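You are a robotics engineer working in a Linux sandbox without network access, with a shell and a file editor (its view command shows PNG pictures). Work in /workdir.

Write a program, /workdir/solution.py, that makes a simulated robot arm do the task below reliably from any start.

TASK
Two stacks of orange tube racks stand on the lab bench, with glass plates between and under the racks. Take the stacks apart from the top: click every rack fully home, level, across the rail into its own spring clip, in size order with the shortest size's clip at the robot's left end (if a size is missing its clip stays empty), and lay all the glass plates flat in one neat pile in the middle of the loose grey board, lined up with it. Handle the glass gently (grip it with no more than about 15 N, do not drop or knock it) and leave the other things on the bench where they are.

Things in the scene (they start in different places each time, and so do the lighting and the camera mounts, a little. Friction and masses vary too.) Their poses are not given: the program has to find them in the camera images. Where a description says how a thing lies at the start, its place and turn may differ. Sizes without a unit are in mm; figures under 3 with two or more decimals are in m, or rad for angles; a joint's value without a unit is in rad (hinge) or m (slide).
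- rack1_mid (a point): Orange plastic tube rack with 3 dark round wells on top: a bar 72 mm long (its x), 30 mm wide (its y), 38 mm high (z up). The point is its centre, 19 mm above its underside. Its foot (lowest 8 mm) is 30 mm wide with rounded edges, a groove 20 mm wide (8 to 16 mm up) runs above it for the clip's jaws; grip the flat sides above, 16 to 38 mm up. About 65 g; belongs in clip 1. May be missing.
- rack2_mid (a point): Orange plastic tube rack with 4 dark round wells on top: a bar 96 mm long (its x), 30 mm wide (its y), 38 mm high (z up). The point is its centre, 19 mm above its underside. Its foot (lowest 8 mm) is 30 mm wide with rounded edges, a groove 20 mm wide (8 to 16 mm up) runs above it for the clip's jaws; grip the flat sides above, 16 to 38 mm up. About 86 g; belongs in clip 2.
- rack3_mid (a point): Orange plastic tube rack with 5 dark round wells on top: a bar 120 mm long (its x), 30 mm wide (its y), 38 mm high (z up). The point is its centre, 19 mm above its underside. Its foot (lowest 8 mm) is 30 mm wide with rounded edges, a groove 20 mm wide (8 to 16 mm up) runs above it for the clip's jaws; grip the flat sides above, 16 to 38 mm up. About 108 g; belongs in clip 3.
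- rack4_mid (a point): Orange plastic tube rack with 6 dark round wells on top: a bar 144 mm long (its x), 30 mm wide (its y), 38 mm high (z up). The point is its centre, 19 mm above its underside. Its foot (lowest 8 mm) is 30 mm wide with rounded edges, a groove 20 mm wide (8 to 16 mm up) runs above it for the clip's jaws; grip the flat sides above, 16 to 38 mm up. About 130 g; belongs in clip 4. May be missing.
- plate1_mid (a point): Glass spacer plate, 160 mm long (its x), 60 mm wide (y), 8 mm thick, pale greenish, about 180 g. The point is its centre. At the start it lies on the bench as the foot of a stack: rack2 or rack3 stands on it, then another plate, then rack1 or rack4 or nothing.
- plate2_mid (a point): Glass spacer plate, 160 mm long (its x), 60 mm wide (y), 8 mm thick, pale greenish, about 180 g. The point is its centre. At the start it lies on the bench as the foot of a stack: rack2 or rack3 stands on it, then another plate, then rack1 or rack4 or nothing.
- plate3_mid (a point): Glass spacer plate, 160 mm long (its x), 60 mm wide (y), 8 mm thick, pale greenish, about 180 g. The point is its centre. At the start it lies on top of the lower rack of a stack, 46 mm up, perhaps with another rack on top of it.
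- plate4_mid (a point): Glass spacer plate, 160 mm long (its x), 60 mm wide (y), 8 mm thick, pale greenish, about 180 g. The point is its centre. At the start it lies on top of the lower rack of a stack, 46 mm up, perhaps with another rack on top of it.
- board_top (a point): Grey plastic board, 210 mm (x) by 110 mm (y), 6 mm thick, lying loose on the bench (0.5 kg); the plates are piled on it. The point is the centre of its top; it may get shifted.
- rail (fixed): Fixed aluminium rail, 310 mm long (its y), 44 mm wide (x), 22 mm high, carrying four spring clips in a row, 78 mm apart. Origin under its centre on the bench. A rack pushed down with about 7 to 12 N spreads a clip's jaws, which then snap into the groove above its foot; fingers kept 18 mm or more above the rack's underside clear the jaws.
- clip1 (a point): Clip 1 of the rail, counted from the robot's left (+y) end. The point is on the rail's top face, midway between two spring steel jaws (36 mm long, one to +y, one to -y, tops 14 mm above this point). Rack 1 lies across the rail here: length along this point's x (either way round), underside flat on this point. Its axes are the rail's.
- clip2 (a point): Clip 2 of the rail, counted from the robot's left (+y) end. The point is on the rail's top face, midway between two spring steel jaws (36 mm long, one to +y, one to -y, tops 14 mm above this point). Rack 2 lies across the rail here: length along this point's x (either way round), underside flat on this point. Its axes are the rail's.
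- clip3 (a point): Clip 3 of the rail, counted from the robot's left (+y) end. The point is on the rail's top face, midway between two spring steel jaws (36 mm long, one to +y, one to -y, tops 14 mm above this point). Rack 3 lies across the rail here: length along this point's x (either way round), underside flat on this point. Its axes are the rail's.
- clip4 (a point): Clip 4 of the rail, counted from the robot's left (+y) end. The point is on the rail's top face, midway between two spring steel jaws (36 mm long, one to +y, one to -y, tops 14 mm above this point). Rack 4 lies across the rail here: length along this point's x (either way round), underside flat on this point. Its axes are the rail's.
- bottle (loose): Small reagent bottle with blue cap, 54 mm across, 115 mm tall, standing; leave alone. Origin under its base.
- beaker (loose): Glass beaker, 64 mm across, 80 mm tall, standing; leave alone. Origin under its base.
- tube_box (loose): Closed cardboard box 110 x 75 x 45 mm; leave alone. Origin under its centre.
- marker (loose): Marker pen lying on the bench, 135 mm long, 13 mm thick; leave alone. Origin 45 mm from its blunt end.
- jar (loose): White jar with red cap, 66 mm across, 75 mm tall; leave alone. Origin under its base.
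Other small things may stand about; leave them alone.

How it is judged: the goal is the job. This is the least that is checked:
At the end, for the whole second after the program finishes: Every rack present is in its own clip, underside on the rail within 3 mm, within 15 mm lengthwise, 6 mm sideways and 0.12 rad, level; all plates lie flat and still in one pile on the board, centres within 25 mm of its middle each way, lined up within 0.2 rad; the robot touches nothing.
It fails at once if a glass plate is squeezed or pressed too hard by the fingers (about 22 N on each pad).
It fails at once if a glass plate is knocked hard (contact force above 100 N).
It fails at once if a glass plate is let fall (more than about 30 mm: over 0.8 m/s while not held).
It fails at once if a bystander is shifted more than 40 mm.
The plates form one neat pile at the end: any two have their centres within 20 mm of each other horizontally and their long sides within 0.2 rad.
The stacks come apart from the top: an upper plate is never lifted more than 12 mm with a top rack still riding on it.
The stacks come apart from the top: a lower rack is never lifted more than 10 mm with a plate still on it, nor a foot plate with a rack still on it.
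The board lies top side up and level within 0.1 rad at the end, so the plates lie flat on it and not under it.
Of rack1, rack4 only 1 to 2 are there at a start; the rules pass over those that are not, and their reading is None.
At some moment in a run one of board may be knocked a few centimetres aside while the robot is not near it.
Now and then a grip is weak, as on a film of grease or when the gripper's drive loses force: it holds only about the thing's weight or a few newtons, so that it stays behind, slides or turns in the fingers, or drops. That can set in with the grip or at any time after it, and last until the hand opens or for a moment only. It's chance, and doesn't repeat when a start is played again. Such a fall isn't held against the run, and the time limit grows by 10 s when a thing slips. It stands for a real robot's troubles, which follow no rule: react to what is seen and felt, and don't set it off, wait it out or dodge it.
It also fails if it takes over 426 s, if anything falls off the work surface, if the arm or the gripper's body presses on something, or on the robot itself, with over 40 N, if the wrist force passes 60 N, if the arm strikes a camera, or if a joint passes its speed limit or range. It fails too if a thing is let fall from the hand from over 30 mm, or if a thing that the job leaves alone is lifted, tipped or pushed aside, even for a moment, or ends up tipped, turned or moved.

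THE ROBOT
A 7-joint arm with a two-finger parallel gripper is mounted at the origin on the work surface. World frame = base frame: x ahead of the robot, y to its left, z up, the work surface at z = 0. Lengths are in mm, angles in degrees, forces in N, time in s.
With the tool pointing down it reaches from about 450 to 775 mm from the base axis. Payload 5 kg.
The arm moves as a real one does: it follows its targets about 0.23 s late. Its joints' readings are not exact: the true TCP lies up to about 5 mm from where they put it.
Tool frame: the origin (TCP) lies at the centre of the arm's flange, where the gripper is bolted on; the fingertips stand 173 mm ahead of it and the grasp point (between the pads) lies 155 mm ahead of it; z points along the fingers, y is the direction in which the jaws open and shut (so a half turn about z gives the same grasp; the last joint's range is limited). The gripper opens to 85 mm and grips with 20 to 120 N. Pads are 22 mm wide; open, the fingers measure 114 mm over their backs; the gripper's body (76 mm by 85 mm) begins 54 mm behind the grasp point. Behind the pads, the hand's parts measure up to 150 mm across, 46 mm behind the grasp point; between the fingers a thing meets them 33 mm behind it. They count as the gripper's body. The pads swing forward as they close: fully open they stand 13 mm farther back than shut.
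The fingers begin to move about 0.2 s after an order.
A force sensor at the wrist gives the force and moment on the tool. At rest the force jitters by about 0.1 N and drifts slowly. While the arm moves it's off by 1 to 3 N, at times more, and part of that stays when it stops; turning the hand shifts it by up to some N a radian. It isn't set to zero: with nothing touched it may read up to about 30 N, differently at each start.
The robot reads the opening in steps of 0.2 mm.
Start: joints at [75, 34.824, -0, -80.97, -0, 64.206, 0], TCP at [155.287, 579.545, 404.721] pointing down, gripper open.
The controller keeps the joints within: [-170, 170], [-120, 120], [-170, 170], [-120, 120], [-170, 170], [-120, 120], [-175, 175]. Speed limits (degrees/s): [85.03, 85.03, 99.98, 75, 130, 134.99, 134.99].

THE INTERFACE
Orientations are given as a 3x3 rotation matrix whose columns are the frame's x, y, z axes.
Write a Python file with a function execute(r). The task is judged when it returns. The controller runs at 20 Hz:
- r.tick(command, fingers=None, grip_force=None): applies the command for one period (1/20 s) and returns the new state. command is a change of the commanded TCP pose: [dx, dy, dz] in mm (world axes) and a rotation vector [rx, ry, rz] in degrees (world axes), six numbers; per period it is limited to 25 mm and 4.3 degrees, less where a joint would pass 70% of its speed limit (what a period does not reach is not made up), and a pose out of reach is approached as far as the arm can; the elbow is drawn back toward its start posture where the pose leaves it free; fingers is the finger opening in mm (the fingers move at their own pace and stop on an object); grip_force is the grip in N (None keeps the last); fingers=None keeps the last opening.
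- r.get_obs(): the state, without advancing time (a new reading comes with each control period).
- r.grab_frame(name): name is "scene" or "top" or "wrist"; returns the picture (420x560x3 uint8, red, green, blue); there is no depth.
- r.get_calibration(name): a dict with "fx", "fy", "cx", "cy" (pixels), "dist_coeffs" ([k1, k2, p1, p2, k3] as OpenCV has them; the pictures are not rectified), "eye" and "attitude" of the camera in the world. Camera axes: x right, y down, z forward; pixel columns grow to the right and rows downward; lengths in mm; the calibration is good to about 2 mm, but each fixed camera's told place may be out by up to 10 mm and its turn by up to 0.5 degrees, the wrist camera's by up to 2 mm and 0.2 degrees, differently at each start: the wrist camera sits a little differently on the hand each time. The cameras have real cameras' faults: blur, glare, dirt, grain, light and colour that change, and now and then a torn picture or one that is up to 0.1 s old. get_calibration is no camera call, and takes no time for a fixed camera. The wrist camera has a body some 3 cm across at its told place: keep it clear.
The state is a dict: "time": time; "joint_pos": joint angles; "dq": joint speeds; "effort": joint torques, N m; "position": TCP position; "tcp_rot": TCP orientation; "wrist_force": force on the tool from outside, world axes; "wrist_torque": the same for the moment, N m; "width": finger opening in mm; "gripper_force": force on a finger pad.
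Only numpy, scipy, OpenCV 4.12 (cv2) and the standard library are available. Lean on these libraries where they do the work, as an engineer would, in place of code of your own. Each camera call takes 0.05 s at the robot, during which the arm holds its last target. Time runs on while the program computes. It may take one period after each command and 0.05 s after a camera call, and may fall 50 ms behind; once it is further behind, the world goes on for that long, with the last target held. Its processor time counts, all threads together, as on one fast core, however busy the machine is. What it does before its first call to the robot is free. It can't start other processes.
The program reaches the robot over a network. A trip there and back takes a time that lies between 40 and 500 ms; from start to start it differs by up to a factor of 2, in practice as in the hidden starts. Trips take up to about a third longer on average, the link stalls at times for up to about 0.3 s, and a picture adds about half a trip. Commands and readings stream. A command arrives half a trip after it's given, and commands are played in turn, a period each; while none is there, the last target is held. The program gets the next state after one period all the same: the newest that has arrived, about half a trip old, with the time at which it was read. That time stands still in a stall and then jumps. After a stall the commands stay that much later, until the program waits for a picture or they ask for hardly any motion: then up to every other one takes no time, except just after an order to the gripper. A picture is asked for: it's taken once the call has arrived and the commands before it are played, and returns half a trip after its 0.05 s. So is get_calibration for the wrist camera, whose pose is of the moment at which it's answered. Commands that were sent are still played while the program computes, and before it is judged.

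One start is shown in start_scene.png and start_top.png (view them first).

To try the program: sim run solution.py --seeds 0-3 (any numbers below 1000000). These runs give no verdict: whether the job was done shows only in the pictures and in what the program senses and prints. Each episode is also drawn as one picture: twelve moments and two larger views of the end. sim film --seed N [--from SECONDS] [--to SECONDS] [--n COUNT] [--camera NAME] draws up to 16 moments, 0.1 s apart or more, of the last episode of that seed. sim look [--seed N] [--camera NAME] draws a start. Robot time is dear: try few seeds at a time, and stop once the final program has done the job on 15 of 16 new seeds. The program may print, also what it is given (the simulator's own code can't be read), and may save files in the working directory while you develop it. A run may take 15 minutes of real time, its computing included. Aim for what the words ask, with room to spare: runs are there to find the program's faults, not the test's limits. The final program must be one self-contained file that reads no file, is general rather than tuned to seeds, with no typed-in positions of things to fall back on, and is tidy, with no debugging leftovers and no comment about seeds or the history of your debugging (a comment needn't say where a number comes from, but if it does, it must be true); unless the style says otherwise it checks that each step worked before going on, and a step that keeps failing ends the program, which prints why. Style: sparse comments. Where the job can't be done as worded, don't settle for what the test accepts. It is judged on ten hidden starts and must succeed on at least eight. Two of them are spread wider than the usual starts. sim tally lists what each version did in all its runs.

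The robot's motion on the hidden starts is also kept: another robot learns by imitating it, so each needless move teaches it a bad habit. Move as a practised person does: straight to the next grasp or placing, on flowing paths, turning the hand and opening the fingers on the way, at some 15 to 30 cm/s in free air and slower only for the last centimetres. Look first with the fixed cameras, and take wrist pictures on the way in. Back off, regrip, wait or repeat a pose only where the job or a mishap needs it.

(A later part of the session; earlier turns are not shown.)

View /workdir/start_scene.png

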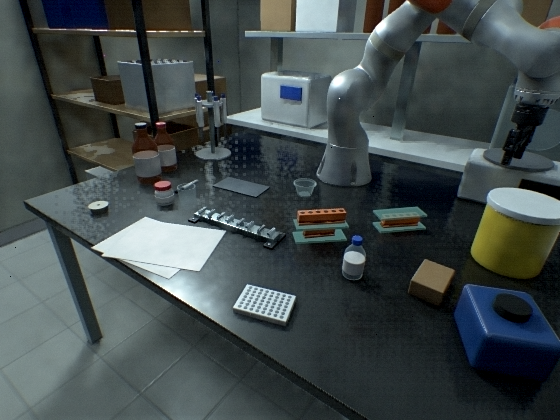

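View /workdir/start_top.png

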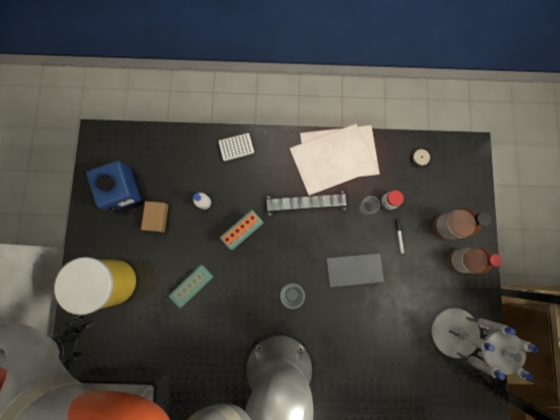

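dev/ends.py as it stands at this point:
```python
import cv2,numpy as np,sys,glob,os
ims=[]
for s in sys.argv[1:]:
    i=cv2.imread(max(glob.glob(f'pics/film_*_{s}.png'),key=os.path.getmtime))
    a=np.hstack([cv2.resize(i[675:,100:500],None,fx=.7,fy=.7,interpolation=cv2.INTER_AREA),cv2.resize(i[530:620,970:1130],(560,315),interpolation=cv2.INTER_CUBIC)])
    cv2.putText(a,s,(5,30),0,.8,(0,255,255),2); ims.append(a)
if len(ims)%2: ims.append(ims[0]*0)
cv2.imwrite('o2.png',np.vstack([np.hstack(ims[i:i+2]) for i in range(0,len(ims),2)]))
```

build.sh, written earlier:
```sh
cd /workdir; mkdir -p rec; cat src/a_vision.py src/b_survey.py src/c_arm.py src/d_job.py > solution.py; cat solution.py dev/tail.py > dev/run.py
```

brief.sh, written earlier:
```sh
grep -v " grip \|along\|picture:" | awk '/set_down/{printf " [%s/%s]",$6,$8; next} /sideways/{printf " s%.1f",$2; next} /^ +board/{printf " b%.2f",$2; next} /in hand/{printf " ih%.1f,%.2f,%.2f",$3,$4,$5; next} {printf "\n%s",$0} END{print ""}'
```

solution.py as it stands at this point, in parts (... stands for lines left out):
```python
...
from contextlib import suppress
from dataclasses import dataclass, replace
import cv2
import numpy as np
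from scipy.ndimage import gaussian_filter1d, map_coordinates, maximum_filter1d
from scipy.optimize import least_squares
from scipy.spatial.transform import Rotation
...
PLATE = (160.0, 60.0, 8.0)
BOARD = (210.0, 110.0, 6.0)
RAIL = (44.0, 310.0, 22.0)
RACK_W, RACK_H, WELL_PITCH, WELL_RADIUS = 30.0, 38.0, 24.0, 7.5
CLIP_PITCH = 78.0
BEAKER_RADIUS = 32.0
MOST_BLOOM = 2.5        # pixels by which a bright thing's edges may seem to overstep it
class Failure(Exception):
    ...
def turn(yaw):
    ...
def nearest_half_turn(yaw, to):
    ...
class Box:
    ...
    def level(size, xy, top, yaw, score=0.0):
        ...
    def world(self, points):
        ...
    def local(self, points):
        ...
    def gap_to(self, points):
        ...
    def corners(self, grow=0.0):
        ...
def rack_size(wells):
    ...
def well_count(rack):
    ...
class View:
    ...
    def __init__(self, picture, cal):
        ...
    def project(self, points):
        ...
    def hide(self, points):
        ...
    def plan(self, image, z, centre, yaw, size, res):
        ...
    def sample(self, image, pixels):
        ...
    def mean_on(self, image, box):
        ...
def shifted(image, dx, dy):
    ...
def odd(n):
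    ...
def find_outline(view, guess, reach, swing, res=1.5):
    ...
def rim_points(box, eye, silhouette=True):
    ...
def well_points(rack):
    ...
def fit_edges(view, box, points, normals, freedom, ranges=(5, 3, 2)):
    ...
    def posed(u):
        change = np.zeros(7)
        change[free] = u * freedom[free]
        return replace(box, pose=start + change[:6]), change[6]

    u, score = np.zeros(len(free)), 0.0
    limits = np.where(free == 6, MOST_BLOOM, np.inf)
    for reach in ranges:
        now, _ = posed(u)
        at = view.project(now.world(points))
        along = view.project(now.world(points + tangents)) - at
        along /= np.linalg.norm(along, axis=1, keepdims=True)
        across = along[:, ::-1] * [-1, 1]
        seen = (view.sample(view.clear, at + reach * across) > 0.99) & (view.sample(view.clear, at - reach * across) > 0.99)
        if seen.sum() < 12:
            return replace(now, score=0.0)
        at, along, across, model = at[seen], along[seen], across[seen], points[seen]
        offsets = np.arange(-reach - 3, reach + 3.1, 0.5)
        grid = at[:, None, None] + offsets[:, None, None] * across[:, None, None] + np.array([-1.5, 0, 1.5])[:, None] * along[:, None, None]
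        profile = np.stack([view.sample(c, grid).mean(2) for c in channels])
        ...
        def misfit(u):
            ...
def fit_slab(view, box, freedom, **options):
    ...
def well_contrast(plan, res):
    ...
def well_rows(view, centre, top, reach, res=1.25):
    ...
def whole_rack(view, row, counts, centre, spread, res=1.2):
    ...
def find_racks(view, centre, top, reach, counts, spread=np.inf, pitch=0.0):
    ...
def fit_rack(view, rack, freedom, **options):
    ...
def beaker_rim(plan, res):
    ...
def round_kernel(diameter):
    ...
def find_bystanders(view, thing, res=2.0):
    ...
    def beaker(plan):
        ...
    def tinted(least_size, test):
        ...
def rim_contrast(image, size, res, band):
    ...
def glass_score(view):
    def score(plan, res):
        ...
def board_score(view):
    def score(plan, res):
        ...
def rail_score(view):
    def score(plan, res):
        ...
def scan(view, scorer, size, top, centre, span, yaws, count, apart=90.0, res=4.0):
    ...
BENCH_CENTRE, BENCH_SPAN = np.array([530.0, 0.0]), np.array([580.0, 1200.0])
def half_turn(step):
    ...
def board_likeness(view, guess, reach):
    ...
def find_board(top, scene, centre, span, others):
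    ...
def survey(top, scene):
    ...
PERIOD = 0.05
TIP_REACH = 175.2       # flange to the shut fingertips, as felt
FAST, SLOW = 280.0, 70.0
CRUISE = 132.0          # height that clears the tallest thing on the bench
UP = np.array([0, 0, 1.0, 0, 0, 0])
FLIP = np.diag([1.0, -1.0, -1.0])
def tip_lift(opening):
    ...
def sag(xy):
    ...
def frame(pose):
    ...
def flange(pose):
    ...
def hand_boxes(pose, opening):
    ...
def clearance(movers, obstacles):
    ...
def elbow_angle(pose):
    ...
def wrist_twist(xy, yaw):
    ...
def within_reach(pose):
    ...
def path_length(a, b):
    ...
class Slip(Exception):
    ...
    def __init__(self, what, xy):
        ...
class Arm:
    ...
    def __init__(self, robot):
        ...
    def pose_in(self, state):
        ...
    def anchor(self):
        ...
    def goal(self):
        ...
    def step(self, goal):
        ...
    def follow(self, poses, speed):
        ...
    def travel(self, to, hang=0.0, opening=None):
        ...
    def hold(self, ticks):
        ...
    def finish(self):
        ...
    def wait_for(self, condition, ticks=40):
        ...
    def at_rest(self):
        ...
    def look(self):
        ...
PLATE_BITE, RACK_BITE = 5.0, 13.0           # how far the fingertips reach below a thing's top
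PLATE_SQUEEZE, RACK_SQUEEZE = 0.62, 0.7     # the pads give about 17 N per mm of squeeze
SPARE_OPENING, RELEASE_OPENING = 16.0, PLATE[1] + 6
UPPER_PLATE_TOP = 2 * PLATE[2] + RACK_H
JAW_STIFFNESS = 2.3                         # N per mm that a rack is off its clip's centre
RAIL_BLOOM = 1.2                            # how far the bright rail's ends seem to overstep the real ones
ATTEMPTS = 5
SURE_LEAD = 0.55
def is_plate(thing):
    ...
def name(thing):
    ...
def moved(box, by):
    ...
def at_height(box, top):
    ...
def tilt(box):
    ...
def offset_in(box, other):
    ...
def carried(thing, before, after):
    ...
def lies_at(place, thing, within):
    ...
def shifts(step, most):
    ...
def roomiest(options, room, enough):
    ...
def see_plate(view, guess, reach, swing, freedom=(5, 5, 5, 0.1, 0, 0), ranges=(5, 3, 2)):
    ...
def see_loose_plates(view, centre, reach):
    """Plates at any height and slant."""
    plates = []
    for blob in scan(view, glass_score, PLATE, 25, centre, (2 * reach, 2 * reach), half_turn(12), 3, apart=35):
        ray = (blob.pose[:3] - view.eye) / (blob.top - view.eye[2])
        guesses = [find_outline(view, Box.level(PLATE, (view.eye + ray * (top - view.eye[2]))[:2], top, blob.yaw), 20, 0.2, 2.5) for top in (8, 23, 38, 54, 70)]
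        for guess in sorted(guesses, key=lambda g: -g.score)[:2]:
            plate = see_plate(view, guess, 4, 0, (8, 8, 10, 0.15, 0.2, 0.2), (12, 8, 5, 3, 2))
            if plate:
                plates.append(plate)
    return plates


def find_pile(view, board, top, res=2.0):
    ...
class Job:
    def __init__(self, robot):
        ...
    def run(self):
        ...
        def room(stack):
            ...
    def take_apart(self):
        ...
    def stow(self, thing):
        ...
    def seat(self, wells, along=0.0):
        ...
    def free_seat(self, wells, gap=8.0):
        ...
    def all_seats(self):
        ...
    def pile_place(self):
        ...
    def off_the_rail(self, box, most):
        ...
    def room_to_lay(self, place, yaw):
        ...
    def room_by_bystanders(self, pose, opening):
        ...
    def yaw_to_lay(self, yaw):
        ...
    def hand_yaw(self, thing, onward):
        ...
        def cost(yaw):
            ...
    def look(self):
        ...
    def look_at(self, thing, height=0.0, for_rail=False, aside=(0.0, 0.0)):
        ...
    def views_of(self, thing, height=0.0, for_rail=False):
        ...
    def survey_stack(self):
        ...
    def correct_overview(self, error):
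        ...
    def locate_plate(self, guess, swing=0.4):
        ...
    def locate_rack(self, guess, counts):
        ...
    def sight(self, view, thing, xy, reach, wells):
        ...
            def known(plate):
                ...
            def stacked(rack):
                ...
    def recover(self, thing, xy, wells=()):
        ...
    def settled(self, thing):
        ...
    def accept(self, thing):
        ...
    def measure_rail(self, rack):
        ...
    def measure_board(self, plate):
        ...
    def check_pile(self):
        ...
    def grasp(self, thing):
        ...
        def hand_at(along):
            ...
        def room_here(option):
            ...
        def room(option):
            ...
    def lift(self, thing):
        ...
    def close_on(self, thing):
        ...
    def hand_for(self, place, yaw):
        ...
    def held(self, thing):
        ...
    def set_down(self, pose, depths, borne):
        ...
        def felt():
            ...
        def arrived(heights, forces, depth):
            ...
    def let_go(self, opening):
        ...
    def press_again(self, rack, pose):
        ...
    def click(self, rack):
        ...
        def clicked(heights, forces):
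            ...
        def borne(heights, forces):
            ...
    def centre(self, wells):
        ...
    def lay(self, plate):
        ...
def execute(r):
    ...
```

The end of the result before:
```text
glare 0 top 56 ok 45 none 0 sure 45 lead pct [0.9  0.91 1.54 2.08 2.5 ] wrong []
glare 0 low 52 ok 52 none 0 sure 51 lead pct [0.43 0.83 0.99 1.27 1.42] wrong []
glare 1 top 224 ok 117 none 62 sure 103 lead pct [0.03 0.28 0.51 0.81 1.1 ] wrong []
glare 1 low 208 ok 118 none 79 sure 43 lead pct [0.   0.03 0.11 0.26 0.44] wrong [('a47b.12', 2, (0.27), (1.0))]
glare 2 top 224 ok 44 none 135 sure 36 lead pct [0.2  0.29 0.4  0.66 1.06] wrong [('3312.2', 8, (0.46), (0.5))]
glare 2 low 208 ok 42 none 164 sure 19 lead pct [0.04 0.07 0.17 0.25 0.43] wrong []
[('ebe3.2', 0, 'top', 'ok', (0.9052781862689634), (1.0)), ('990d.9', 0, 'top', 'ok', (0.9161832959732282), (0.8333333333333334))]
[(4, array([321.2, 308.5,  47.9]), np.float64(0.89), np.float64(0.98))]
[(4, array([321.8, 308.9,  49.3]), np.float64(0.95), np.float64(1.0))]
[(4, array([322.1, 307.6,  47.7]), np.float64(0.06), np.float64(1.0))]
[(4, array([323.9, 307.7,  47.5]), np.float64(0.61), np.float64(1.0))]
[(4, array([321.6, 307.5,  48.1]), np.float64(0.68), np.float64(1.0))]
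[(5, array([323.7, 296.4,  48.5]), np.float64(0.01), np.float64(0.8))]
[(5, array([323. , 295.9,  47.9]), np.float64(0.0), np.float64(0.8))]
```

```bash
cd /workdir && sim run dev/run.py --seeds 260 | sh dev/brief.sh
(cat dev/run.py dev/mishap.py; echo "PLAN = {0: _behind, 1: _behind, 2: _behind, 3: _behind, 4: lambda s, t: _put(s, t, _spots[0].xy, _spots[0].yaw + .7, 0), 6: lambda s, t: _put(s, t, _spots[0].xy, _spots[0].yaw - .5, 0)}") > dev/run_m.py; sim run dev/run_m.py --seeds 212 | cut -c1-200 | sh dev/brief.sh; python dev/ends.py 260 212
```

View /workdir/o2.png

```text

seed 260: ran (88.03 s, 1.6 s of it while the program computed)
  peaks (forces smoothed over 0.04 s; joint_speed as a share of its limit): {'wrist_N': 27.86, 'joint_speed': 0.48}
    rec/5b8d6534.pkl b0.05 [-0.7/10.2] s2.0 [0.2/7.7] b1.00 [0.0/10.2] s0.2 [-0.6/5.2] b1.00 [0.0/4.3] s-1.6 [0.2/5.3] b0.98 [0.0/9.4]
    grabs 16 views 16
1 run

seed 212: ran (127.51 s, 3.11 s of it while the program computed)
  peaks (forces smoothed over 0.04 s; joint_speed as a share of its limit): {'wrist_N': 21.46, 'joint_speed': 0.6}
    rec/97b20aa0.pkl
    >>> stays behind
    Rack 1 slipped out of the fingers; looking for it.
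    10.6 recovered Box(size=(72.0, 30.0, 38.0), pose=array([425.01, -84.33,  92.  ,  -0.96,   0.  ,   0.  ]), score=0.0, lead=0.0) s0.2 [-0.6/6.6]
    >>> stays behind
    A plate slipped out of the fingers; looking for it.
    27.7 recovered Box(size=(160.0, 60.0, 8.0), pose=array([422.36, -82.92,  54.  ,   2.36,   0.  ,   0.  ]), score=0.0, lead=0.0) b1.00 [0.0/4.3]
    >>> stays behind
    Rack 2 slipped out of the fingers; looking for it.
    43.0 recovered Box(size=(96.0, 30.0, 38.0), pose=array([422.3 , -82.91,  46.  ,  -0.92,   0.  ,   0.  ]), score=0.0, lead=0.0) s-1.6 [0.2/8.3]
    >>> stays behind
    A plate slipped out of the fingers; looking for it.
    57.0 recovered Box(size=(160.0, 60.0, 8.0), pose=array([420.28, -81.27,   8.  ,   2.35,   0.  ,   0.  ]), score=0.0, lead=0.0) b0.98 [0.0/10.2]
    >>> MISHAP 4 rack 4 [419.69 -86.54] -0.0908830409572785
    Rack 4 was misplaced on purpose; looking for it.
    76.4 recovered Box(size=(144.0, 30.0, 38.0), pose=array([418.53, -86.26,  38.  ,   3.05,   0.  ,   0.  ]), score=0.0, lead=0.0) s-1.3 [0.2/5.4] b1.00 [-0.7/5.2]
    >>> MISHAP 6 rack 3 [419.69 -86.54] -1.2908830409572778
    Rack 3 was misplaced on purpose; looking for it.
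    105.4 recovered Box(size=(120.0, 30.0, 38.0), pose=array([420.14, -85.29,  38.  ,  -1.29,   0.  ,   0.  ]), score=0.0, lead=0.0) s-0.6 [0.2/5.6] b0.98 [0.0/4.5]
    grabs 23 views 22
1 run
```

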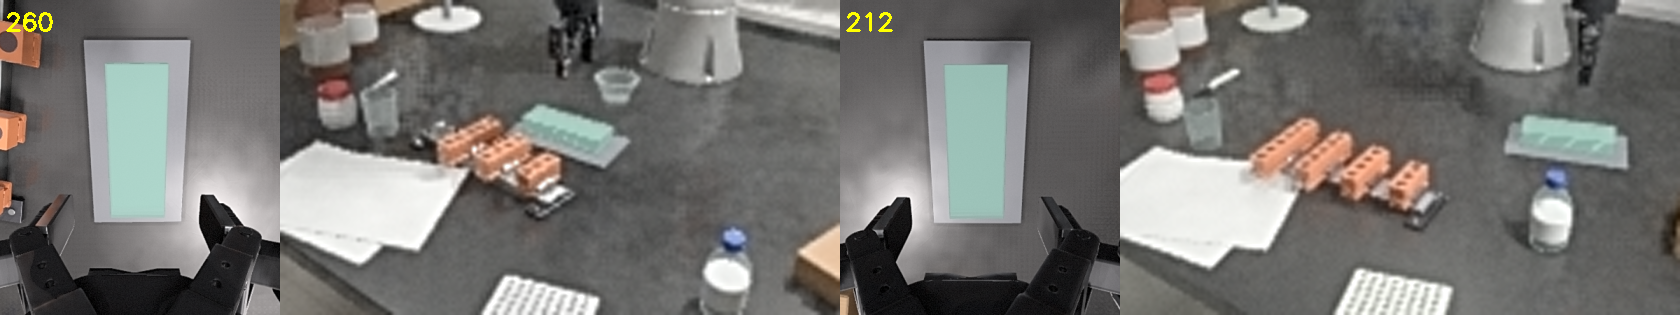

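```bash
cd /workdir && diff dev/v25.py solution.py | grep '^>' | cut -c3- | head -230; awk 'length>150' solution.py | wc -l; python - <<'E'
import ast,re
s=open('solution.py').read(); t=ast.parse(s)
for n in ast.walk(t):
    if isinstance(n,(ast.FunctionDef,ast.ClassDef)) and len(re.findall(r'\b'+n.name+r'\b',s))<2: print('unused',n.name)
for m in re.findall(r'\b[A-Z][A-Z_]{2,}\b',s):
    if len(re.findall(r'\b'+m+r'\b',s))<2 and 'cv2.'+m not in s: print('once',m)
E
```

```text
BEAKER_RADIUS = 32.0
MOST_BLOOM = 2.5        # pixels by which a bright thing's edges may seem to overstep it
    lead: float = 0.0       # how far a rack's count of wells is ahead of the next best reading
    def gap_to(self, points):
        """The least gap to any of the points, seen from above."""
        return (np.abs(self.local(points)[:, :2]) - np.array(self.size[:2]) / 2).max(1).min(initial=np.inf)

    limits = np.where(free == 6, MOST_BLOOM, np.inf)
        u = least_squares(lambda u: np.r_[weight * misfit(u), 0.4 * u], u, bounds=(-limits, limits),
                          loss="cauchy", f_scale=reach / 5, max_nfev=6).x
    shade = np.ascontiguousarray(plan[..., :2])
    around = np.min(sides, axis=0)
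    red, green = cv2.split(around - disc)
    # Where the rack's top is overexposed, only a part of the contrast is left, most of it in the green.
    overexposed = np.clip((around[..., 0] - np.log(245)) / 0.07, 0, 1)
    return 0.7 * red + (0.3 + 1.2 * overexposed) * green
def whole_rack(view, row, counts, centre, spread, res=1.2):
    """The rack that a row of wells belongs to. Glare can hide wells and those under glass can join the row,
    so faint wells, the rack's ends and its distance from the expected centre are all weighed."""
    hidden, bleached = plan[middle, :, 3] < 0.5, plan[middle, :, :3].mean(1) > np.log(255)
    ends = maximum_filter1d(step / (step + np.where(bleached, 0.015, 0.08)), 5)
    for evidence in (wells, ends):
        evidence[hidden] = 0.4
        evidence[bleached] = np.maximum(evidence[bleached], 0.4)
        for before in range(min(count - known, 0) - 1, max(count - known, 0) + 2):
            score -= np.log1p(((shift * WELL_PITCH - row.local([*centre, row.top])[0]) / spread) ** 2)
    best, second = sorted(options, key=lambda rack: -rack.score)[:2]
    return replace(best, lead=best.score - second.score)
def find_racks(view, centre, top, reach, counts, spread=np.inf, pitch=0.0):
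    """Upright racks with any of the given numbers of wells, the surest first; pitch is the slant they may have."""
        rack = whole_rack(view, row, counts, centre, spread) if row.score > (0.33 if pitch else 0.5) else None
                racks.append(replace(rack, lead=rack.lead * rack.score))
    return sorted(racks, key=lambda rack: -rack.lead)
def beaker_rim(plan, res):
    """How much each pixel of a plan at the beaker's height looks like the centre of its thin, bright rim."""
    bright, seen = plan[..., :3].mean(2), np.float32(plan[..., 3] > 0.99)
    ridge = np.tanh((bright - cv2.GaussianBlur(bright, (0, 0), 3.5 / res)) / 0.02) * seen
    radius = np.hypot(*np.mgrid[-20:21, -20:21]) * res
    rim, outside = (np.float32(np.abs(radius - r) < 1.5) for r in (BEAKER_RADIUS - 1, BEAKER_RADIUS + 3.5))
    contrast, share = (cv2.filter2D(a, -1, k / rim.sum(), borderType=cv2.BORDER_CONSTANT) for a, k in ((ridge, rim - outside), (seen, rim)))
    return contrast / np.maximum(share, 0.7)


def round_kernel(diameter):
    return cv2.getStructuringElement(cv2.MORPH_ELLIPSE, (odd(diameter), odd(diameter)))


def find_bystanders(view, thing, res=2.0):
    """Outlines (points as x, y, height) of the tall things that stand round a thing."""
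    layers = np.dstack([view.log, view.clear])

    def beaker(plan):
        rim = beaker_rim(plan, res)
        return (rim > 0.9) & (rim == cv2.dilate(rim, np.ones((15, 15))))

    def tinted(least_size, test):
        return lambda plan: cv2.morphologyEx(np.uint8(test(*cv2.split(plan)[:3]) & (plan[..., 3] > 0.5)), cv2.MORPH_OPEN, round_kernel(least_size / res))

    jar_cap = tinted(14, lambda red, green, blue: (red > green + 0.3) & (green < blue + 0.1))
    bottle_cap = tinted(14, lambda red, green, blue: (blue > red + 0.3) & (blue > green + 0.2))
    cardboard = tinted(48, lambda red, green, blue: (red > green + 0.06) & (green > blue + 0.12))
    outlines = []
    for detect, height, grow in ((beaker, 80, BEAKER_RADIUS), (jar_cap, 75, 4), (bottle_cap, 115, 12), (cardboard, 45, 0)):
        plan, to_world = view.plan(layers, height, thing.xy, 0, (340, 340), res)
        body = cv2.dilate(np.uint8(detect(plan)), round_kernel(2 * grow / res))
        for outline in cv2.findContours(body, cv2.RETR_EXTERNAL, cv2.CHAIN_APPROX_NONE)[0]:
            outline = np.c_[cv2.transform(np.float32(outline), to_world)[:, 0], np.full(len(outline), height)]
            if thing.gap_to(outline) > 10:
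                outlines.append(outline)
    return outlines


SURE_LEAD = 0.55
def find_pile(view, board, top, res=2.0):
    """The pile is greener than the board round it or, where overexposed, brighter."""
    plan, to_world = view.plan(view.log, top, board.xy, board.yaw, np.add(BOARD[:2], 50), res)
    greener, brighter = (rim_contrast(layer, PLATE, res, 8) for layer in (plan[..., 1] - plan[..., 0], plan[..., 1]))
    on_board = cv2.circle(np.zeros(plan.shape[:2], np.uint8), (plan.shape[1] // 2, plan.shape[0] // 2), int(30 / res), 1, -1)
    _, contrast, _, at = cv2.minMaxLoc(np.maximum(greener, 0.2 * brighter).min(0), on_board)
    return Box.level(PLATE, to_world @ [*at, 1], top, board.yaw, contrast)


        self.seated, self.pile, self.bystanders = {}, [], []
        self.bystanders = []
        self.bystanders = []
            plate = self.locate_plate(plate)
        rack = self.locate_rack(Box.level(rack_size(wells[0]), plate.xy, PLATE[2] + RACK_H, plate.yaw), wells)
        plate = self.locate_plate(Box.level(PLATE, (plate.xy + rack.xy) / 2, PLATE[2], plate.yaw), swing=0.7)
        self.stacks[0] = at_height(plate, 0)
        self.stacks.pop(0)
    def room_by_bystanders(self, pose, opening):
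        return min((part.gap_to(outline) for part in hand_boxes(pose, opening) for outline in self.bystanders
                    if part.corners()[:, 2].min() < outline[0, 2] + 3), default=np.inf)

    def look_at(self, thing, height=0.0, for_rail=False, aside=(0.0, 0.0)):
        pose = np.r_[thing.xy + aside - 12 * turn(yaw)[:, 0], max(height, 122, thing.top + 70), yaw, 0, 0]
        view = self.look()
        self.bystanders += find_bystanders(view, Box.level(PLATE, thing.xy, 0, thing.yaw))
        return view

    def views_of(self, thing, height=0.0, for_rail=False):
        """A view from close above and, if more are asked for, from higher up and to the side that draws the glare off the thing."""
        view = self.look_at(thing, height, for_rail)
        yield view
        plan, to_world = view.plan(view.bright, thing.top, thing.xy, 0, (240, 240), 8.0)
        to_glare = to_world @ [*cv2.minMaxLoc(cv2.GaussianBlur(plan, (0, 0), 4))[3], 1] - thing.xy
        for swing in (0.0, 1.6, -1.6):
            yield self.look_at(thing, 190 + thing.top / 2, for_rail, 55 * turn(np.arctan2(*to_glare[::-1]) + swing)[:, 0])
        """The top rack, if any, and the upper plate of the next stack. Their known heights set the camera's."""
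        stack, rack_top = self.stacks[0], UPPER_PLATE_TOP + RACK_H
        counts = [count for count in (3, 6) if count not in self.seated]
        orange = self.overview.mean_on(self.overview.orange, replace(stack, size=(150, 56, 0)))
        rack_due = orange > 0.2 or (len(self.stacks) == 1 and len(counts) == 2)
        rack = plate = None
        for view in self.views_of(stack, 150, True):
            for seen in find_racks(view, stack.xy, rack_top, 75, counts, 22):
                if seen.top > rack_top - 18:
                    view.hide(seen.corners(1))
                    rack = seen if not rack or seen.lead > rack.lead else rack
            seen = see_plate(view, stack, 35, 0.45)
            plate = seen if seen and abs(seen.top - stack.top) < 9 else plate
            if (rack and rack.lead > SURE_LEAD) or (plate and not rack and not rack_due and orange < 0.05):
        if not rack and (not plate or rack_due):
        self.arm.height_bias += 0.7 * min((seen.top - top for seen, top in ((plate, UPPER_PLATE_TOP), (rack, rack_top)) if seen), key=abs)
        return rack and at_height(rack, rack_top), plate
    def locate_plate(self, guess, swing=0.4):
        for view in self.views_of(guess):
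            plate = see_plate(view, guess, 35, swing)
            if plate and abs(plate.top - guess.top) < 5.5:
                self.arm.height_bias += 0.5 * (plate.top - guess.top)
                return at_height(plate, guess.top)
        return self.recover(guess, guess.xy)

    def locate_rack(self, guess, counts):
        """A rack near the guess with one of the given numbers of wells."""
        racks = []
        for view in self.views_of(guess):
            racks += [rack for rack in find_racks(view, guess.xy, guess.top, 70, counts, 14) if abs(rack.top - guess.top) < 6.5]
            if any(rack.lead > SURE_LEAD for rack in racks):
                break
        return at_height(max(racks, key=lambda rack: rack.lead), guess.top) if racks else self.recover(guess, guess.xy, counts)
            def stacked(rack):
                covering = self.stacks if rack.top < UPPER_PLATE_TOP else self.stacks[1:]
                return any(stack.top == UPPER_PLATE_TOP and np.all(np.abs(offset_in(stack, rack)[:2]) < (60, 25)) for stack in covering)
            found = [rack for rack in find_racks(view, xy, 55, reach, wells or [well_count(thing)], pitch=0.3)
                     if rack.lead > SURE_LEAD / 2 and (rack.score > 0.85 or view.mean_on(view.orange, rack) > 0.2) and not stacked(rack)]
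            view = self.look()
            found = self.sight(view, thing, centre, 0.8 * height, wells)
            self.bystanders = find_bystanders(view, found) if found else []
        middle = Box.level(BOARD, self.board.xy, 0, self.arm.goal[3])
        side = min((1, -1), key=lambda side: abs(np.linalg.norm(middle.world([-25, 130 * side, 0])) - 580))
        for aside, height in ((0, None), (140, 160), (180, 220)):
            if aside:
                self.arm.travel(within_reach(np.r_[middle.world([-25, aside * side, height]), middle.pose[3:]]))
            for other in (self.rail, *self.stacks):
                view.hide(replace(other, size=(*other.size[:2], other.top)).corners(5))
            face = replace(find_outline(view, self.board, 80, 0.45 if aside else 0.2, 2.0), size=(*BOARD[:2], 0.0))
            board = max((fit_slab(view, face, (5, 5, lift, 0.05, 0, 0), ranges=(9, 4, 2)) for lift in (1, 4)), key=lambda b: b.score)
                self.board = Box.level(BOARD, board.xy, BOARD[2], board.yaw)
        pile = find_pile(view, board, self.pile[-1].top)
        if pile.score < 0.005 or np.abs(offset_in(board, pile)).max() > 18:
            pose = hand_at(option[0])
            here = min(room_here(option), self.room_by_bystanders(pose, option[1]))
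            if not is_plate(thing) or here < 2:
                return here
            self.grip = frame(pose).local(thing.pose[:3])
            return min(here, max(self.room_to_lay(self.pile_place(), self.yaw_to_lay(yaw)), 2))
        places = sorted(shifts(6, min(48, thing.size[0] / 3)), key=lambda along: abs(along - best))
        if room_here(option) < -1 or room(option) < -9:
            seen = self.locate_rack(seat, [wells])
        ahead = np.clip(8 + self.grip[0], 8, 30)
        hover = Box.level(PLATE, place.xy + ahead * turn(yaw)[:, 0], 76 if crowded else max(54, place.top + 22), yaw)
3
unused execute
```

```bash
cd /workdir && python - <<'E'
exec(open('dev/ed.py').read())
sub(D,"""        if not rack and (not plate or rack_due):""","""        if rack and rack.lead < SURE_LEAD and not rack_likely:
            rack = None
        if not rack and (not plate or rack_due):""")
sub(D,"        rack = plate = None\n","        rack_likely = rack_due or orange > 0.05\n        rack = plate = None\n")
sub(D,"(plate and not rack and not rack_due and orange < 0.05)","(plate and not rack and not rack_likely)")
sub(B,"""    def tinted(least_size, test):
        return lambda plan: cv2.morphologyEx(np.uint8(test(*cv2.split(plan)[:3]) & (plan[..., 3] > 0.5)), cv2.MORPH_OPEN, round_kernel(least_size / res))
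""","""    def tinted(least_size, test):
        def detect(plan):
            red, green, blue, clear = cv2.split(plan)
            return cv2.morphologyEx(np.uint8(test(red, green, blue) & (clear > 0.5)), cv2.MORPH_OPEN, round_kernel(least_size / res))
        return detect
""")
sub(D,"""        guesses = [find_outline(view, Box.level(PLATE, (view.eye + ray * (top - view.eye[2]))[:2], top, blob.yaw), 20, 0.2, 2.5) for top in (8, 23, 38, 54, 70)]
""","""        guesses = [find_outline(view, Box.level(PLATE, (view.eye + ray * (top - view.eye[2]))[:2], top, blob.yaw), 20, 0.2, 2.5)
                   for top in (8, 23, 38, 54, 70)]
""")
sub(A,"""        grid = at[:, None, None] + offsets[:, None, None] * across[:, None, None] + np.array([-1.5, 0, 1.5])[:, None] * along[:, None, None]
""","""        grid = at[:, None, None] + offsets[:, None, None] * across[:, None, None] + np.array([-1.5, 0, 1.5])[:, None] * along[:, None, None]
""")
E
sh dev/build.sh; awk 'length>145' solution.py; sim run solution.py --seeds 270-275 2>&1 | grep -v drawn; sim tally | tail -1; python dev/ends.py 270 271 272 273 274 275
```

View /workdir/o2.png

```text
    disc, *sides = (cv2.filter2D(shade, -1, np.float32(m) / m.sum()) for m in (radius < 5.5, *(ring & (a > 0.7 * radius) for a in (x, -x, y, -y))))
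            score = np.sum(wells[start + slot // 2:start + count * slot:slot] - 0.4) + borders[0] + borders[-1] - np.sum((borders[1:-1] - 0.4).clip(0))
    return np.all(np.abs(offset_in(place, thing)) < within) and abs(thing.top - place.top) < (4.5 if is_plate(thing) else 7) and tilt(thing) < 0.1
seed 270: ran (91.18 s, 1.64 s of it while the program computed)
  peaks (forces smoothed over 0.04 s; joint_speed as a share of its limit): {'wrist_N': 20.24, 'joint_speed': 0.57}
seed 271: ran (74.82 s, 1.8 s of it while the program computed)
  peaks (forces smoothed over 0.04 s; joint_speed as a share of its limit): {'wrist_N': 20.5, 'joint_speed': 0.52}
seed 272: ran (95.87 s, 1.8 s of it while the program computed)
  peaks (forces smoothed over 0.04 s; joint_speed as a share of its limit): {'wrist_N': 17.41, 'joint_speed': 0.48}
seed 273: ran (87.81 s, 1.83 s of it while the program computed)
  peaks (forces smoothed over 0.04 s; joint_speed as a share of its limit): {'wrist_N': 15.88, 'joint_speed': 0.54}
seed 274: ran (90.46 s, 1.84 s of it while the program computed)
  peaks (forces smoothed over 0.04 s; joint_speed as a share of its limit): {'wrist_N': 18.94, 'joint_speed': 0.58}
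seed 275: ran (86.21 s, 1.69 s of it while the program computed)
  peaks (forces smoothed over 0.04 s; joint_speed as a share of its limit): {'wrist_N': 25.32, 'joint_speed': 0.5}
6 run
version 38, solution.py as it stands: 6 runs, on seeds 270-275; peak wrist force 25 N, highest fall 0 mm, largest shift of a thing to be left alone 38 mm
```

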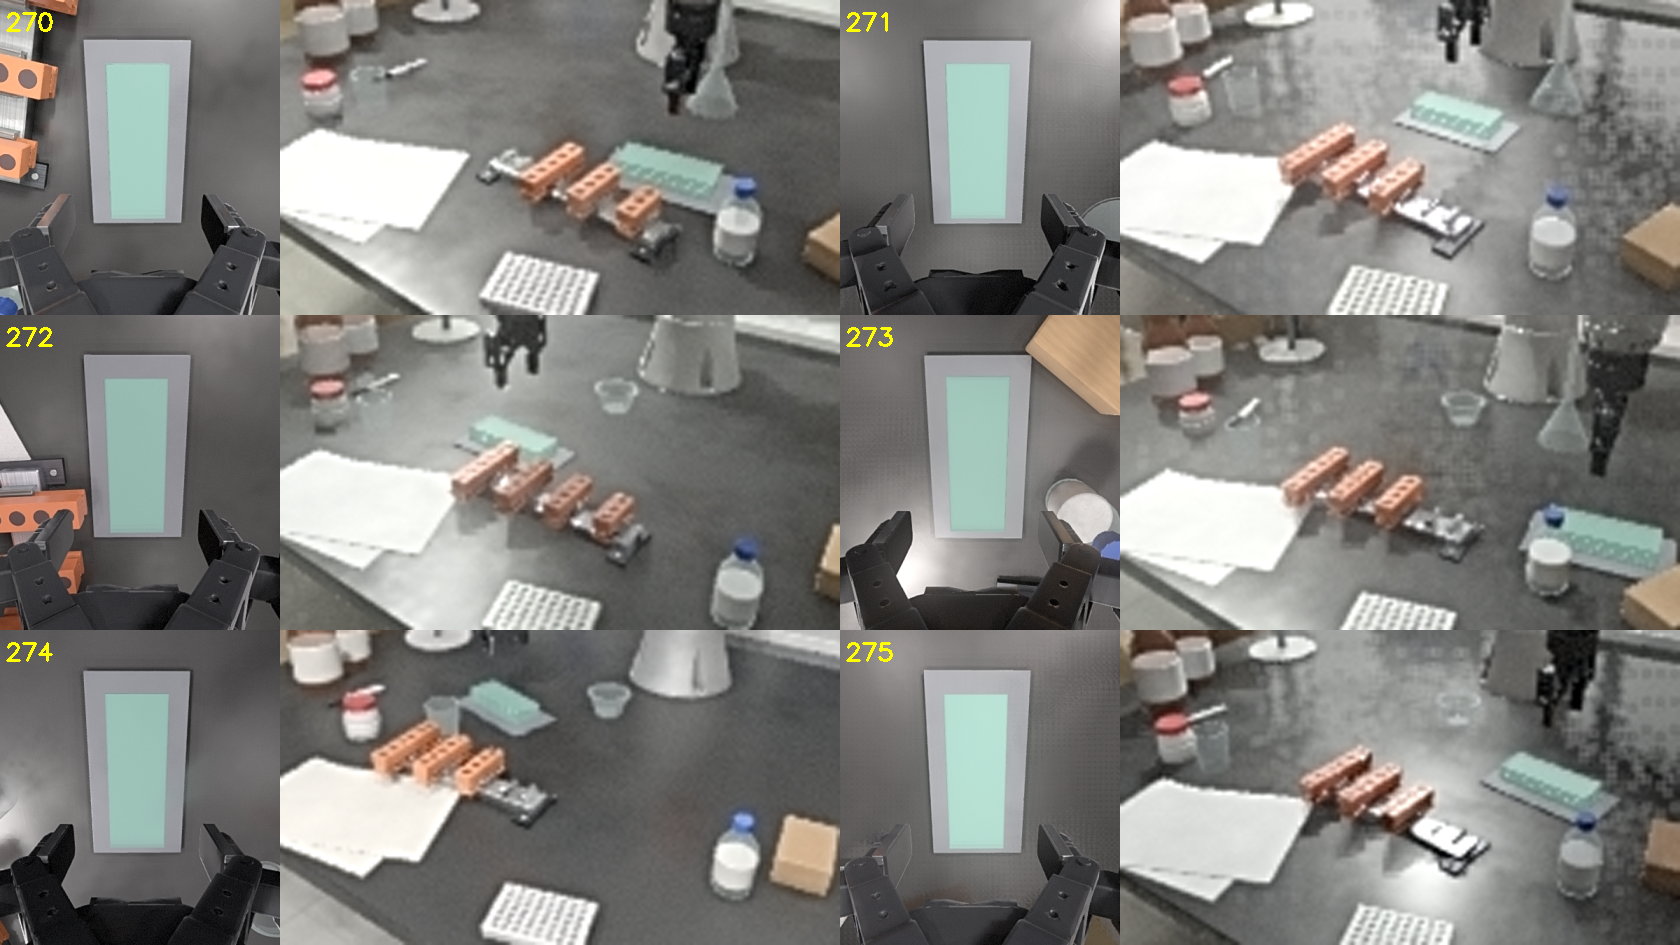

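```bash
cd /workdir && sim film --seed 273 --n 16 --camera top; cp pics/$(ls -t pics | head -1) o3.png; cp $(ls -t pics/film_*_273.png | head -1) o2.png
```

View /workdir/o2.png

```text
picture: /workdir/pics/part_5_273.png
```

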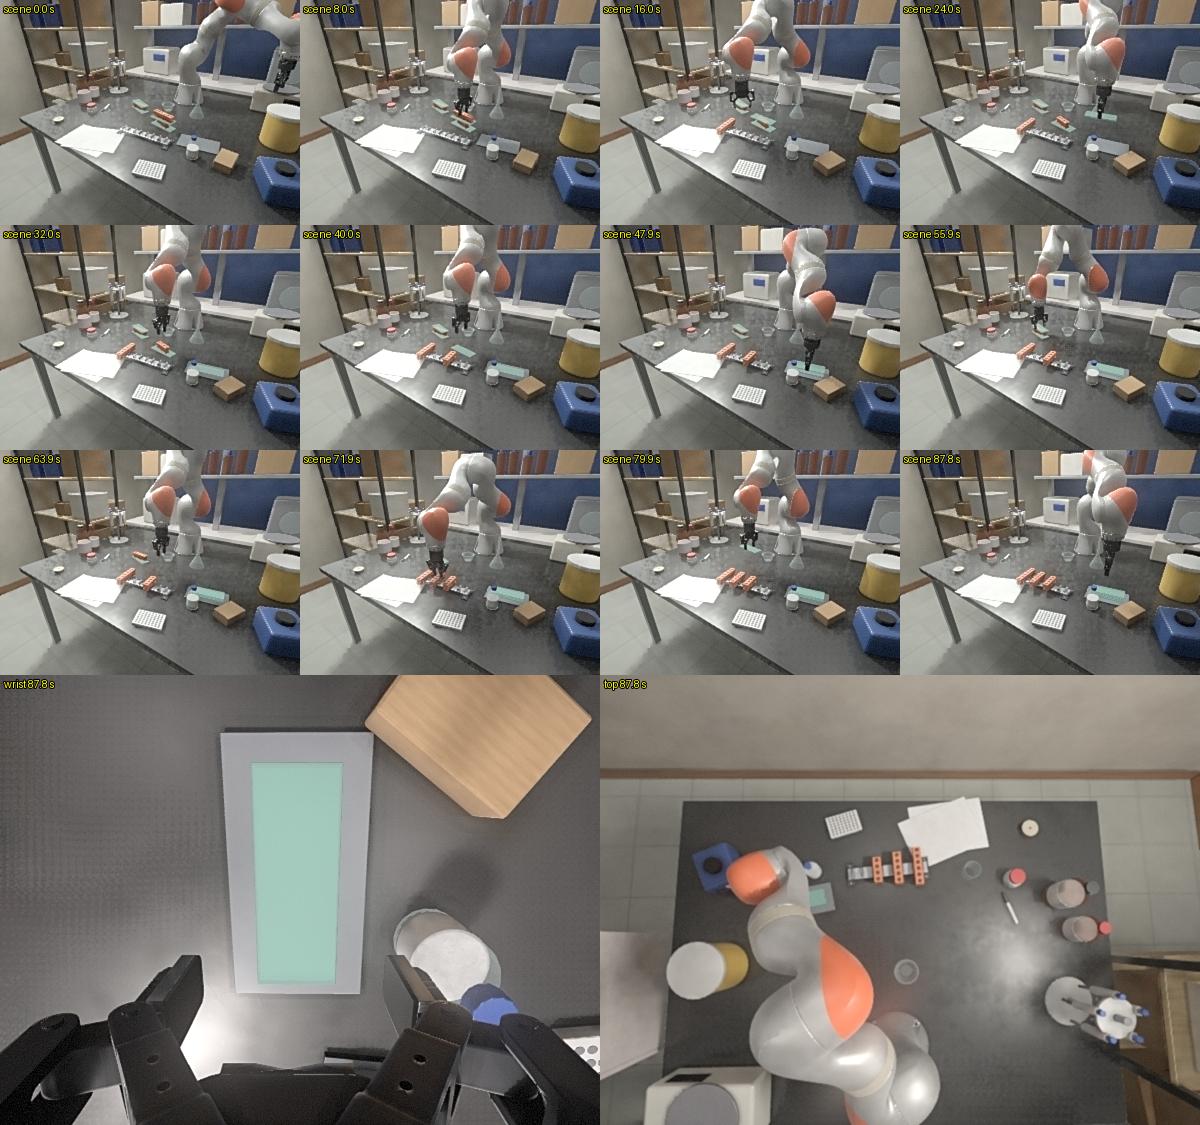

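```bash
cd /workdir && sim run solution.py --seeds 276-280 2>&1 | grep -v drawn; sim tally | tail -1
```

```text
seed 276: ran (88.68 s, 1.91 s of it while the program computed)
  peaks (forces smoothed over 0.04 s; joint_speed as a share of its limit): {'wrist_N': 21.33, 'joint_speed': 0.5}
seed 277: ran (96.22 s, 1.77 s of it while the program computed)
  peaks (forces smoothed over 0.04 s; joint_speed as a share of its limit): {'wrist_N': 26.38, 'joint_speed': 0.51}
seed 278: ran (97.74 s, 2.08 s of it while the program computed)
  peaks (forces smoothed over 0.04 s; joint_speed as a share of its limit): {'wrist_N': 22.28, 'joint_speed': 0.56}
seed 279: ran (79.63 s, 1.83 s of it while the program computed)
  peaks (forces smoothed over 0.04 s; joint_speed as a share of its limit): {'wrist_N': 14.67, 'joint_speed': 0.53}
seed 280: ran (92.7 s, 1.68 s of it while the program computed)
  peaks (forces smoothed over 0.04 s; joint_speed as a share of its limit): {'wrist_N': 13.74, 'joint_speed': 0.49}
5 run
version 38, solution.py as it stands: 11 runs, on seeds 270-280; peak wrist force 26 N, highest fall 0 mm, largest shift of a thing to be left alone 38 mm
```

```bash
cd /workdir && sim run solution.py --seeds 281-285 2>&1 | grep -v drawn; sim tally | tail -22; python dev/ends.py 276 277 278 279 280 281 282 283 284 285
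```

View /workdir/o2.png

```text
seed 281: ran (89.63 s, 1.94 s of it while the program computed)
  peaks (forces smoothed over 0.04 s; joint_speed as a share of its limit): {'wrist_N': 19.99, 'joint_speed': 0.56}
seed 282: ran (94.02 s, 1.74 s of it while the program computed)
  peaks (forces smoothed over 0.04 s; joint_speed as a share of its limit): {'wrist_N': 16.74, 'joint_speed': 0.57}
seed 283: ran (103.75 s, 1.76 s of it while the program computed)
  peaks (forces smoothed over 0.04 s; joint_speed as a share of its limit): {'wrist_N': 26.4, 'joint_speed': 0.44}
seed 284: ran (98.22 s, 2.03 s of it while the program computed)
  peaks (forces smoothed over 0.04 s; joint_speed as a share of its limit): {'wrist_N': 19.54, 'joint_speed': 0.56}
seed 285: ran (85.97 s, 1.8 s of it while the program computed)
  peaks (forces smoothed over 0.04 s; joint_speed as a share of its limit): {'wrist_N': 19.14, 'joint_speed': 0.58}
5 run
versions 1-26: 78 runs
version 27, solution.py: 6 runs, on seeds 240-245; peak wrist force 70 N, highest fall 0 mm, largest shift of a thing to be left alone 2 mm
version 28, dev/run.py: 1 runs, on seeds 243; peak wrist force 70 N, highest fall 0 mm, largest shift of a thing to be left alone 2 mm
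version 29, dev/run.py: 1 runs, on seeds 243; peak wrist force 26 N, highest fall 0 mm, largest shift of a thing to be left alone 0 mm
version 30, dev/run_c.py: 1 runs, on seeds 240; peak wrist force 21 N, highest fall 0 mm, largest shift of a thing to be left alone 0 mm
version 31, solution.py: 6 runs, on seeds 250-255; peak wrist force 27 N, highest fall 0 mm, largest shift of a thing to be left alone 0 mm
version 32, dev/run.py: 1 runs, on seeds 252; peak wrist force 22 N, highest fall 0 mm, largest shift of a thing to be left alone 0 mm
version 33, solution.py: 6 runs, on seeds 256-261; peak wrist force 22 N, highest fall 0 mm, largest shift of a thing to be left alone 0 mm
version 34, dev/run.py: 1 runs, on seeds 260; peak wrist force 28 N, highest fall 0 mm, largest shift of a thing to be left alone 0 mm
version 35, dev/run.py: 1 runs, on seeds 260; peak wrist force 10 N, highest fall 0 mm, largest shift of a thing to be left alone 0 mm
version 36, dev/run.py: 1 runs, on seeds 260; peak wrist force 28 N, highest fall 0 mm, largest shift of a thing to be left alone 0 mm
version 37, dev/run_m.py: 1 runs, on seeds 212; peak wrist force 22 N, highest fall 2 mm, largest shift of a thing to be left alone 0 mm
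version 38, solution.py as it stands: 16 runs, on seeds 270-285; peak wrist force 26 N, highest fall 0 mm, largest shift of a thing to be left alone 38 mm
```

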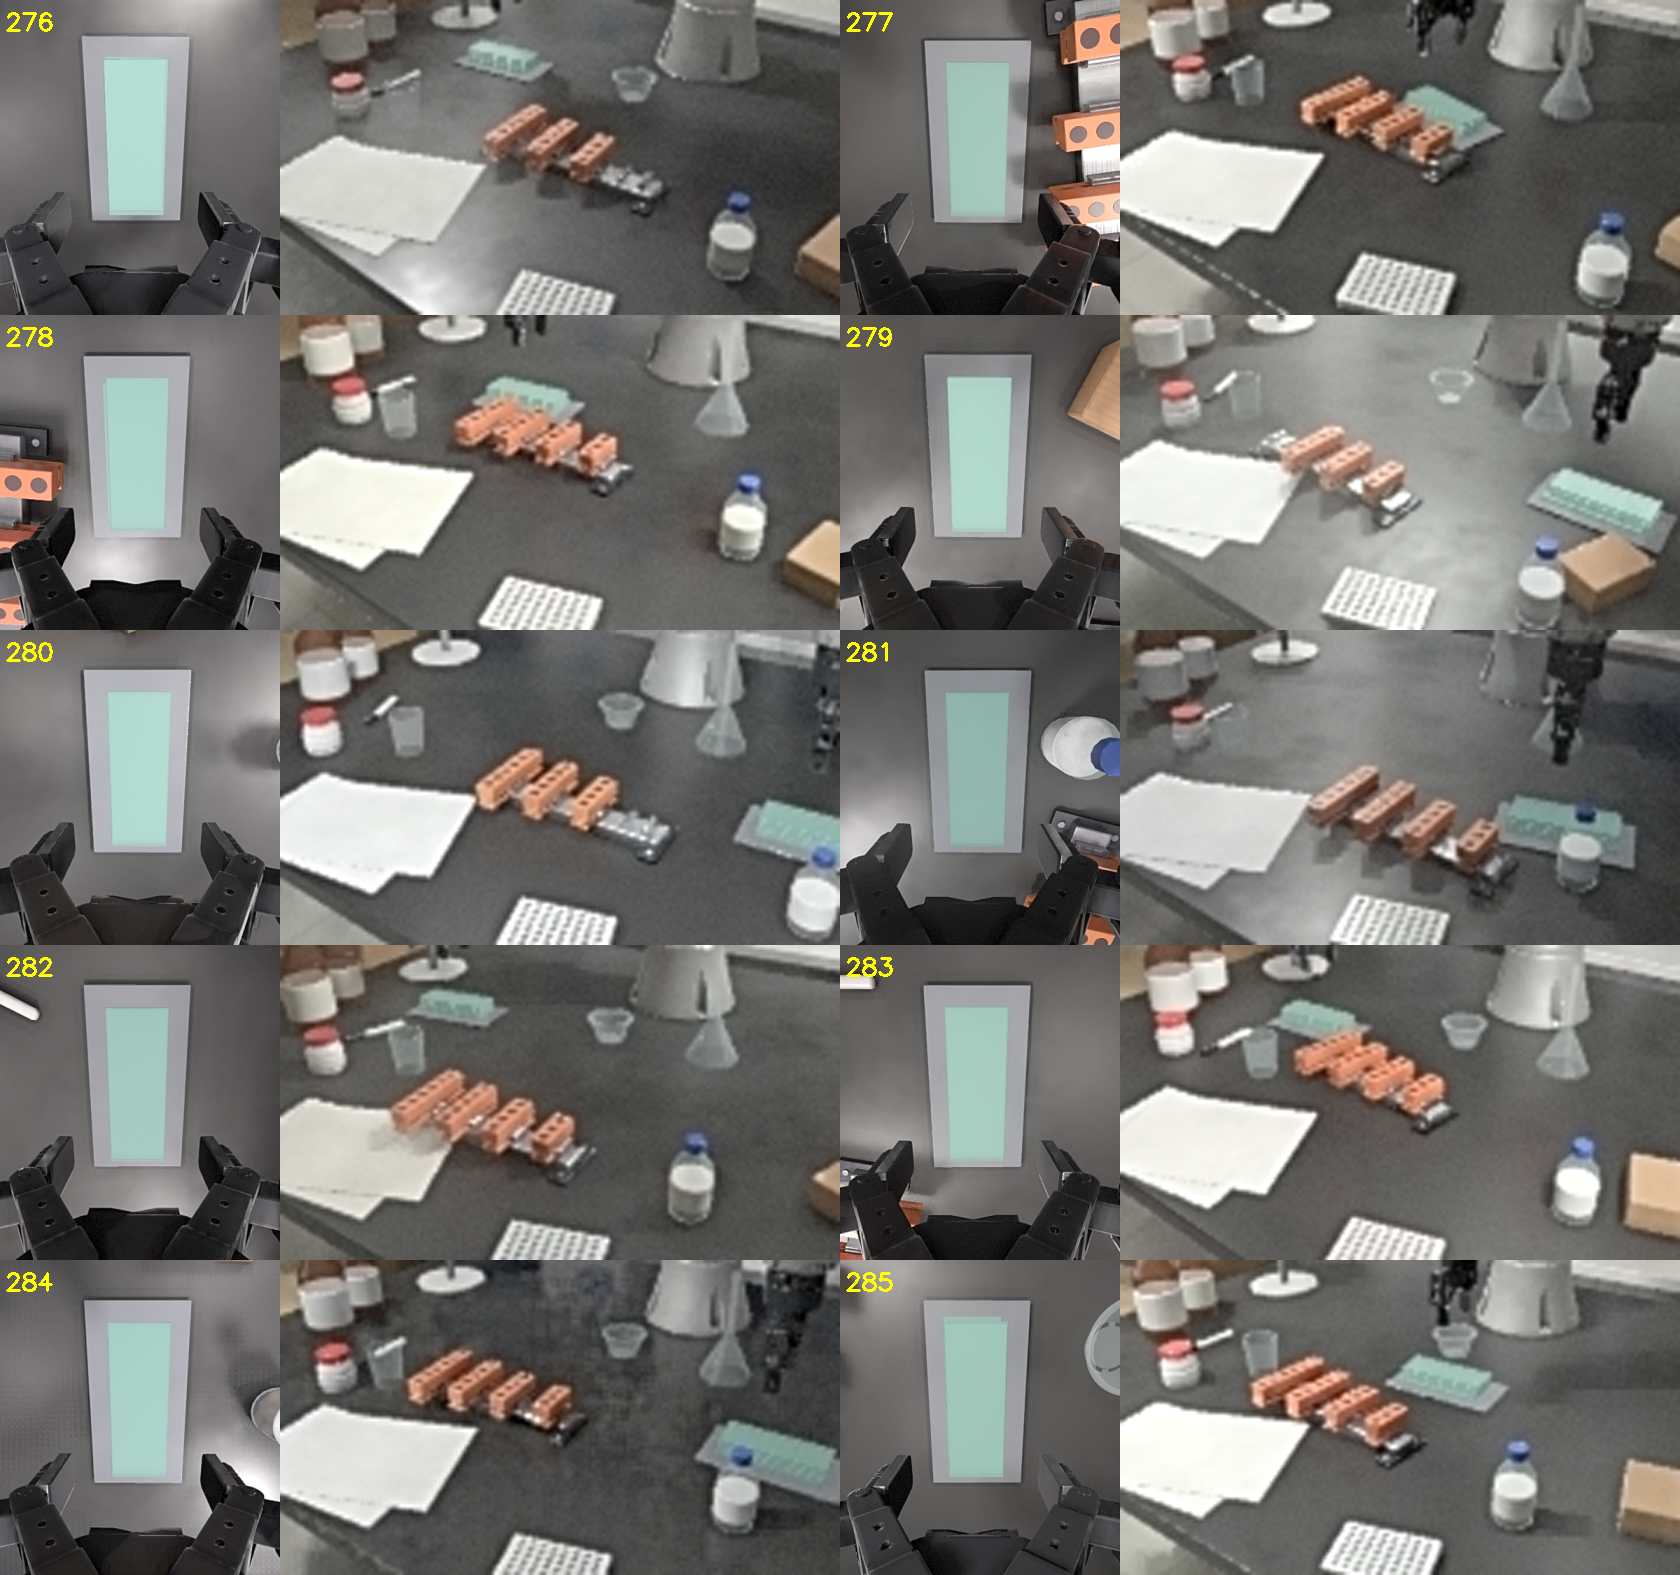

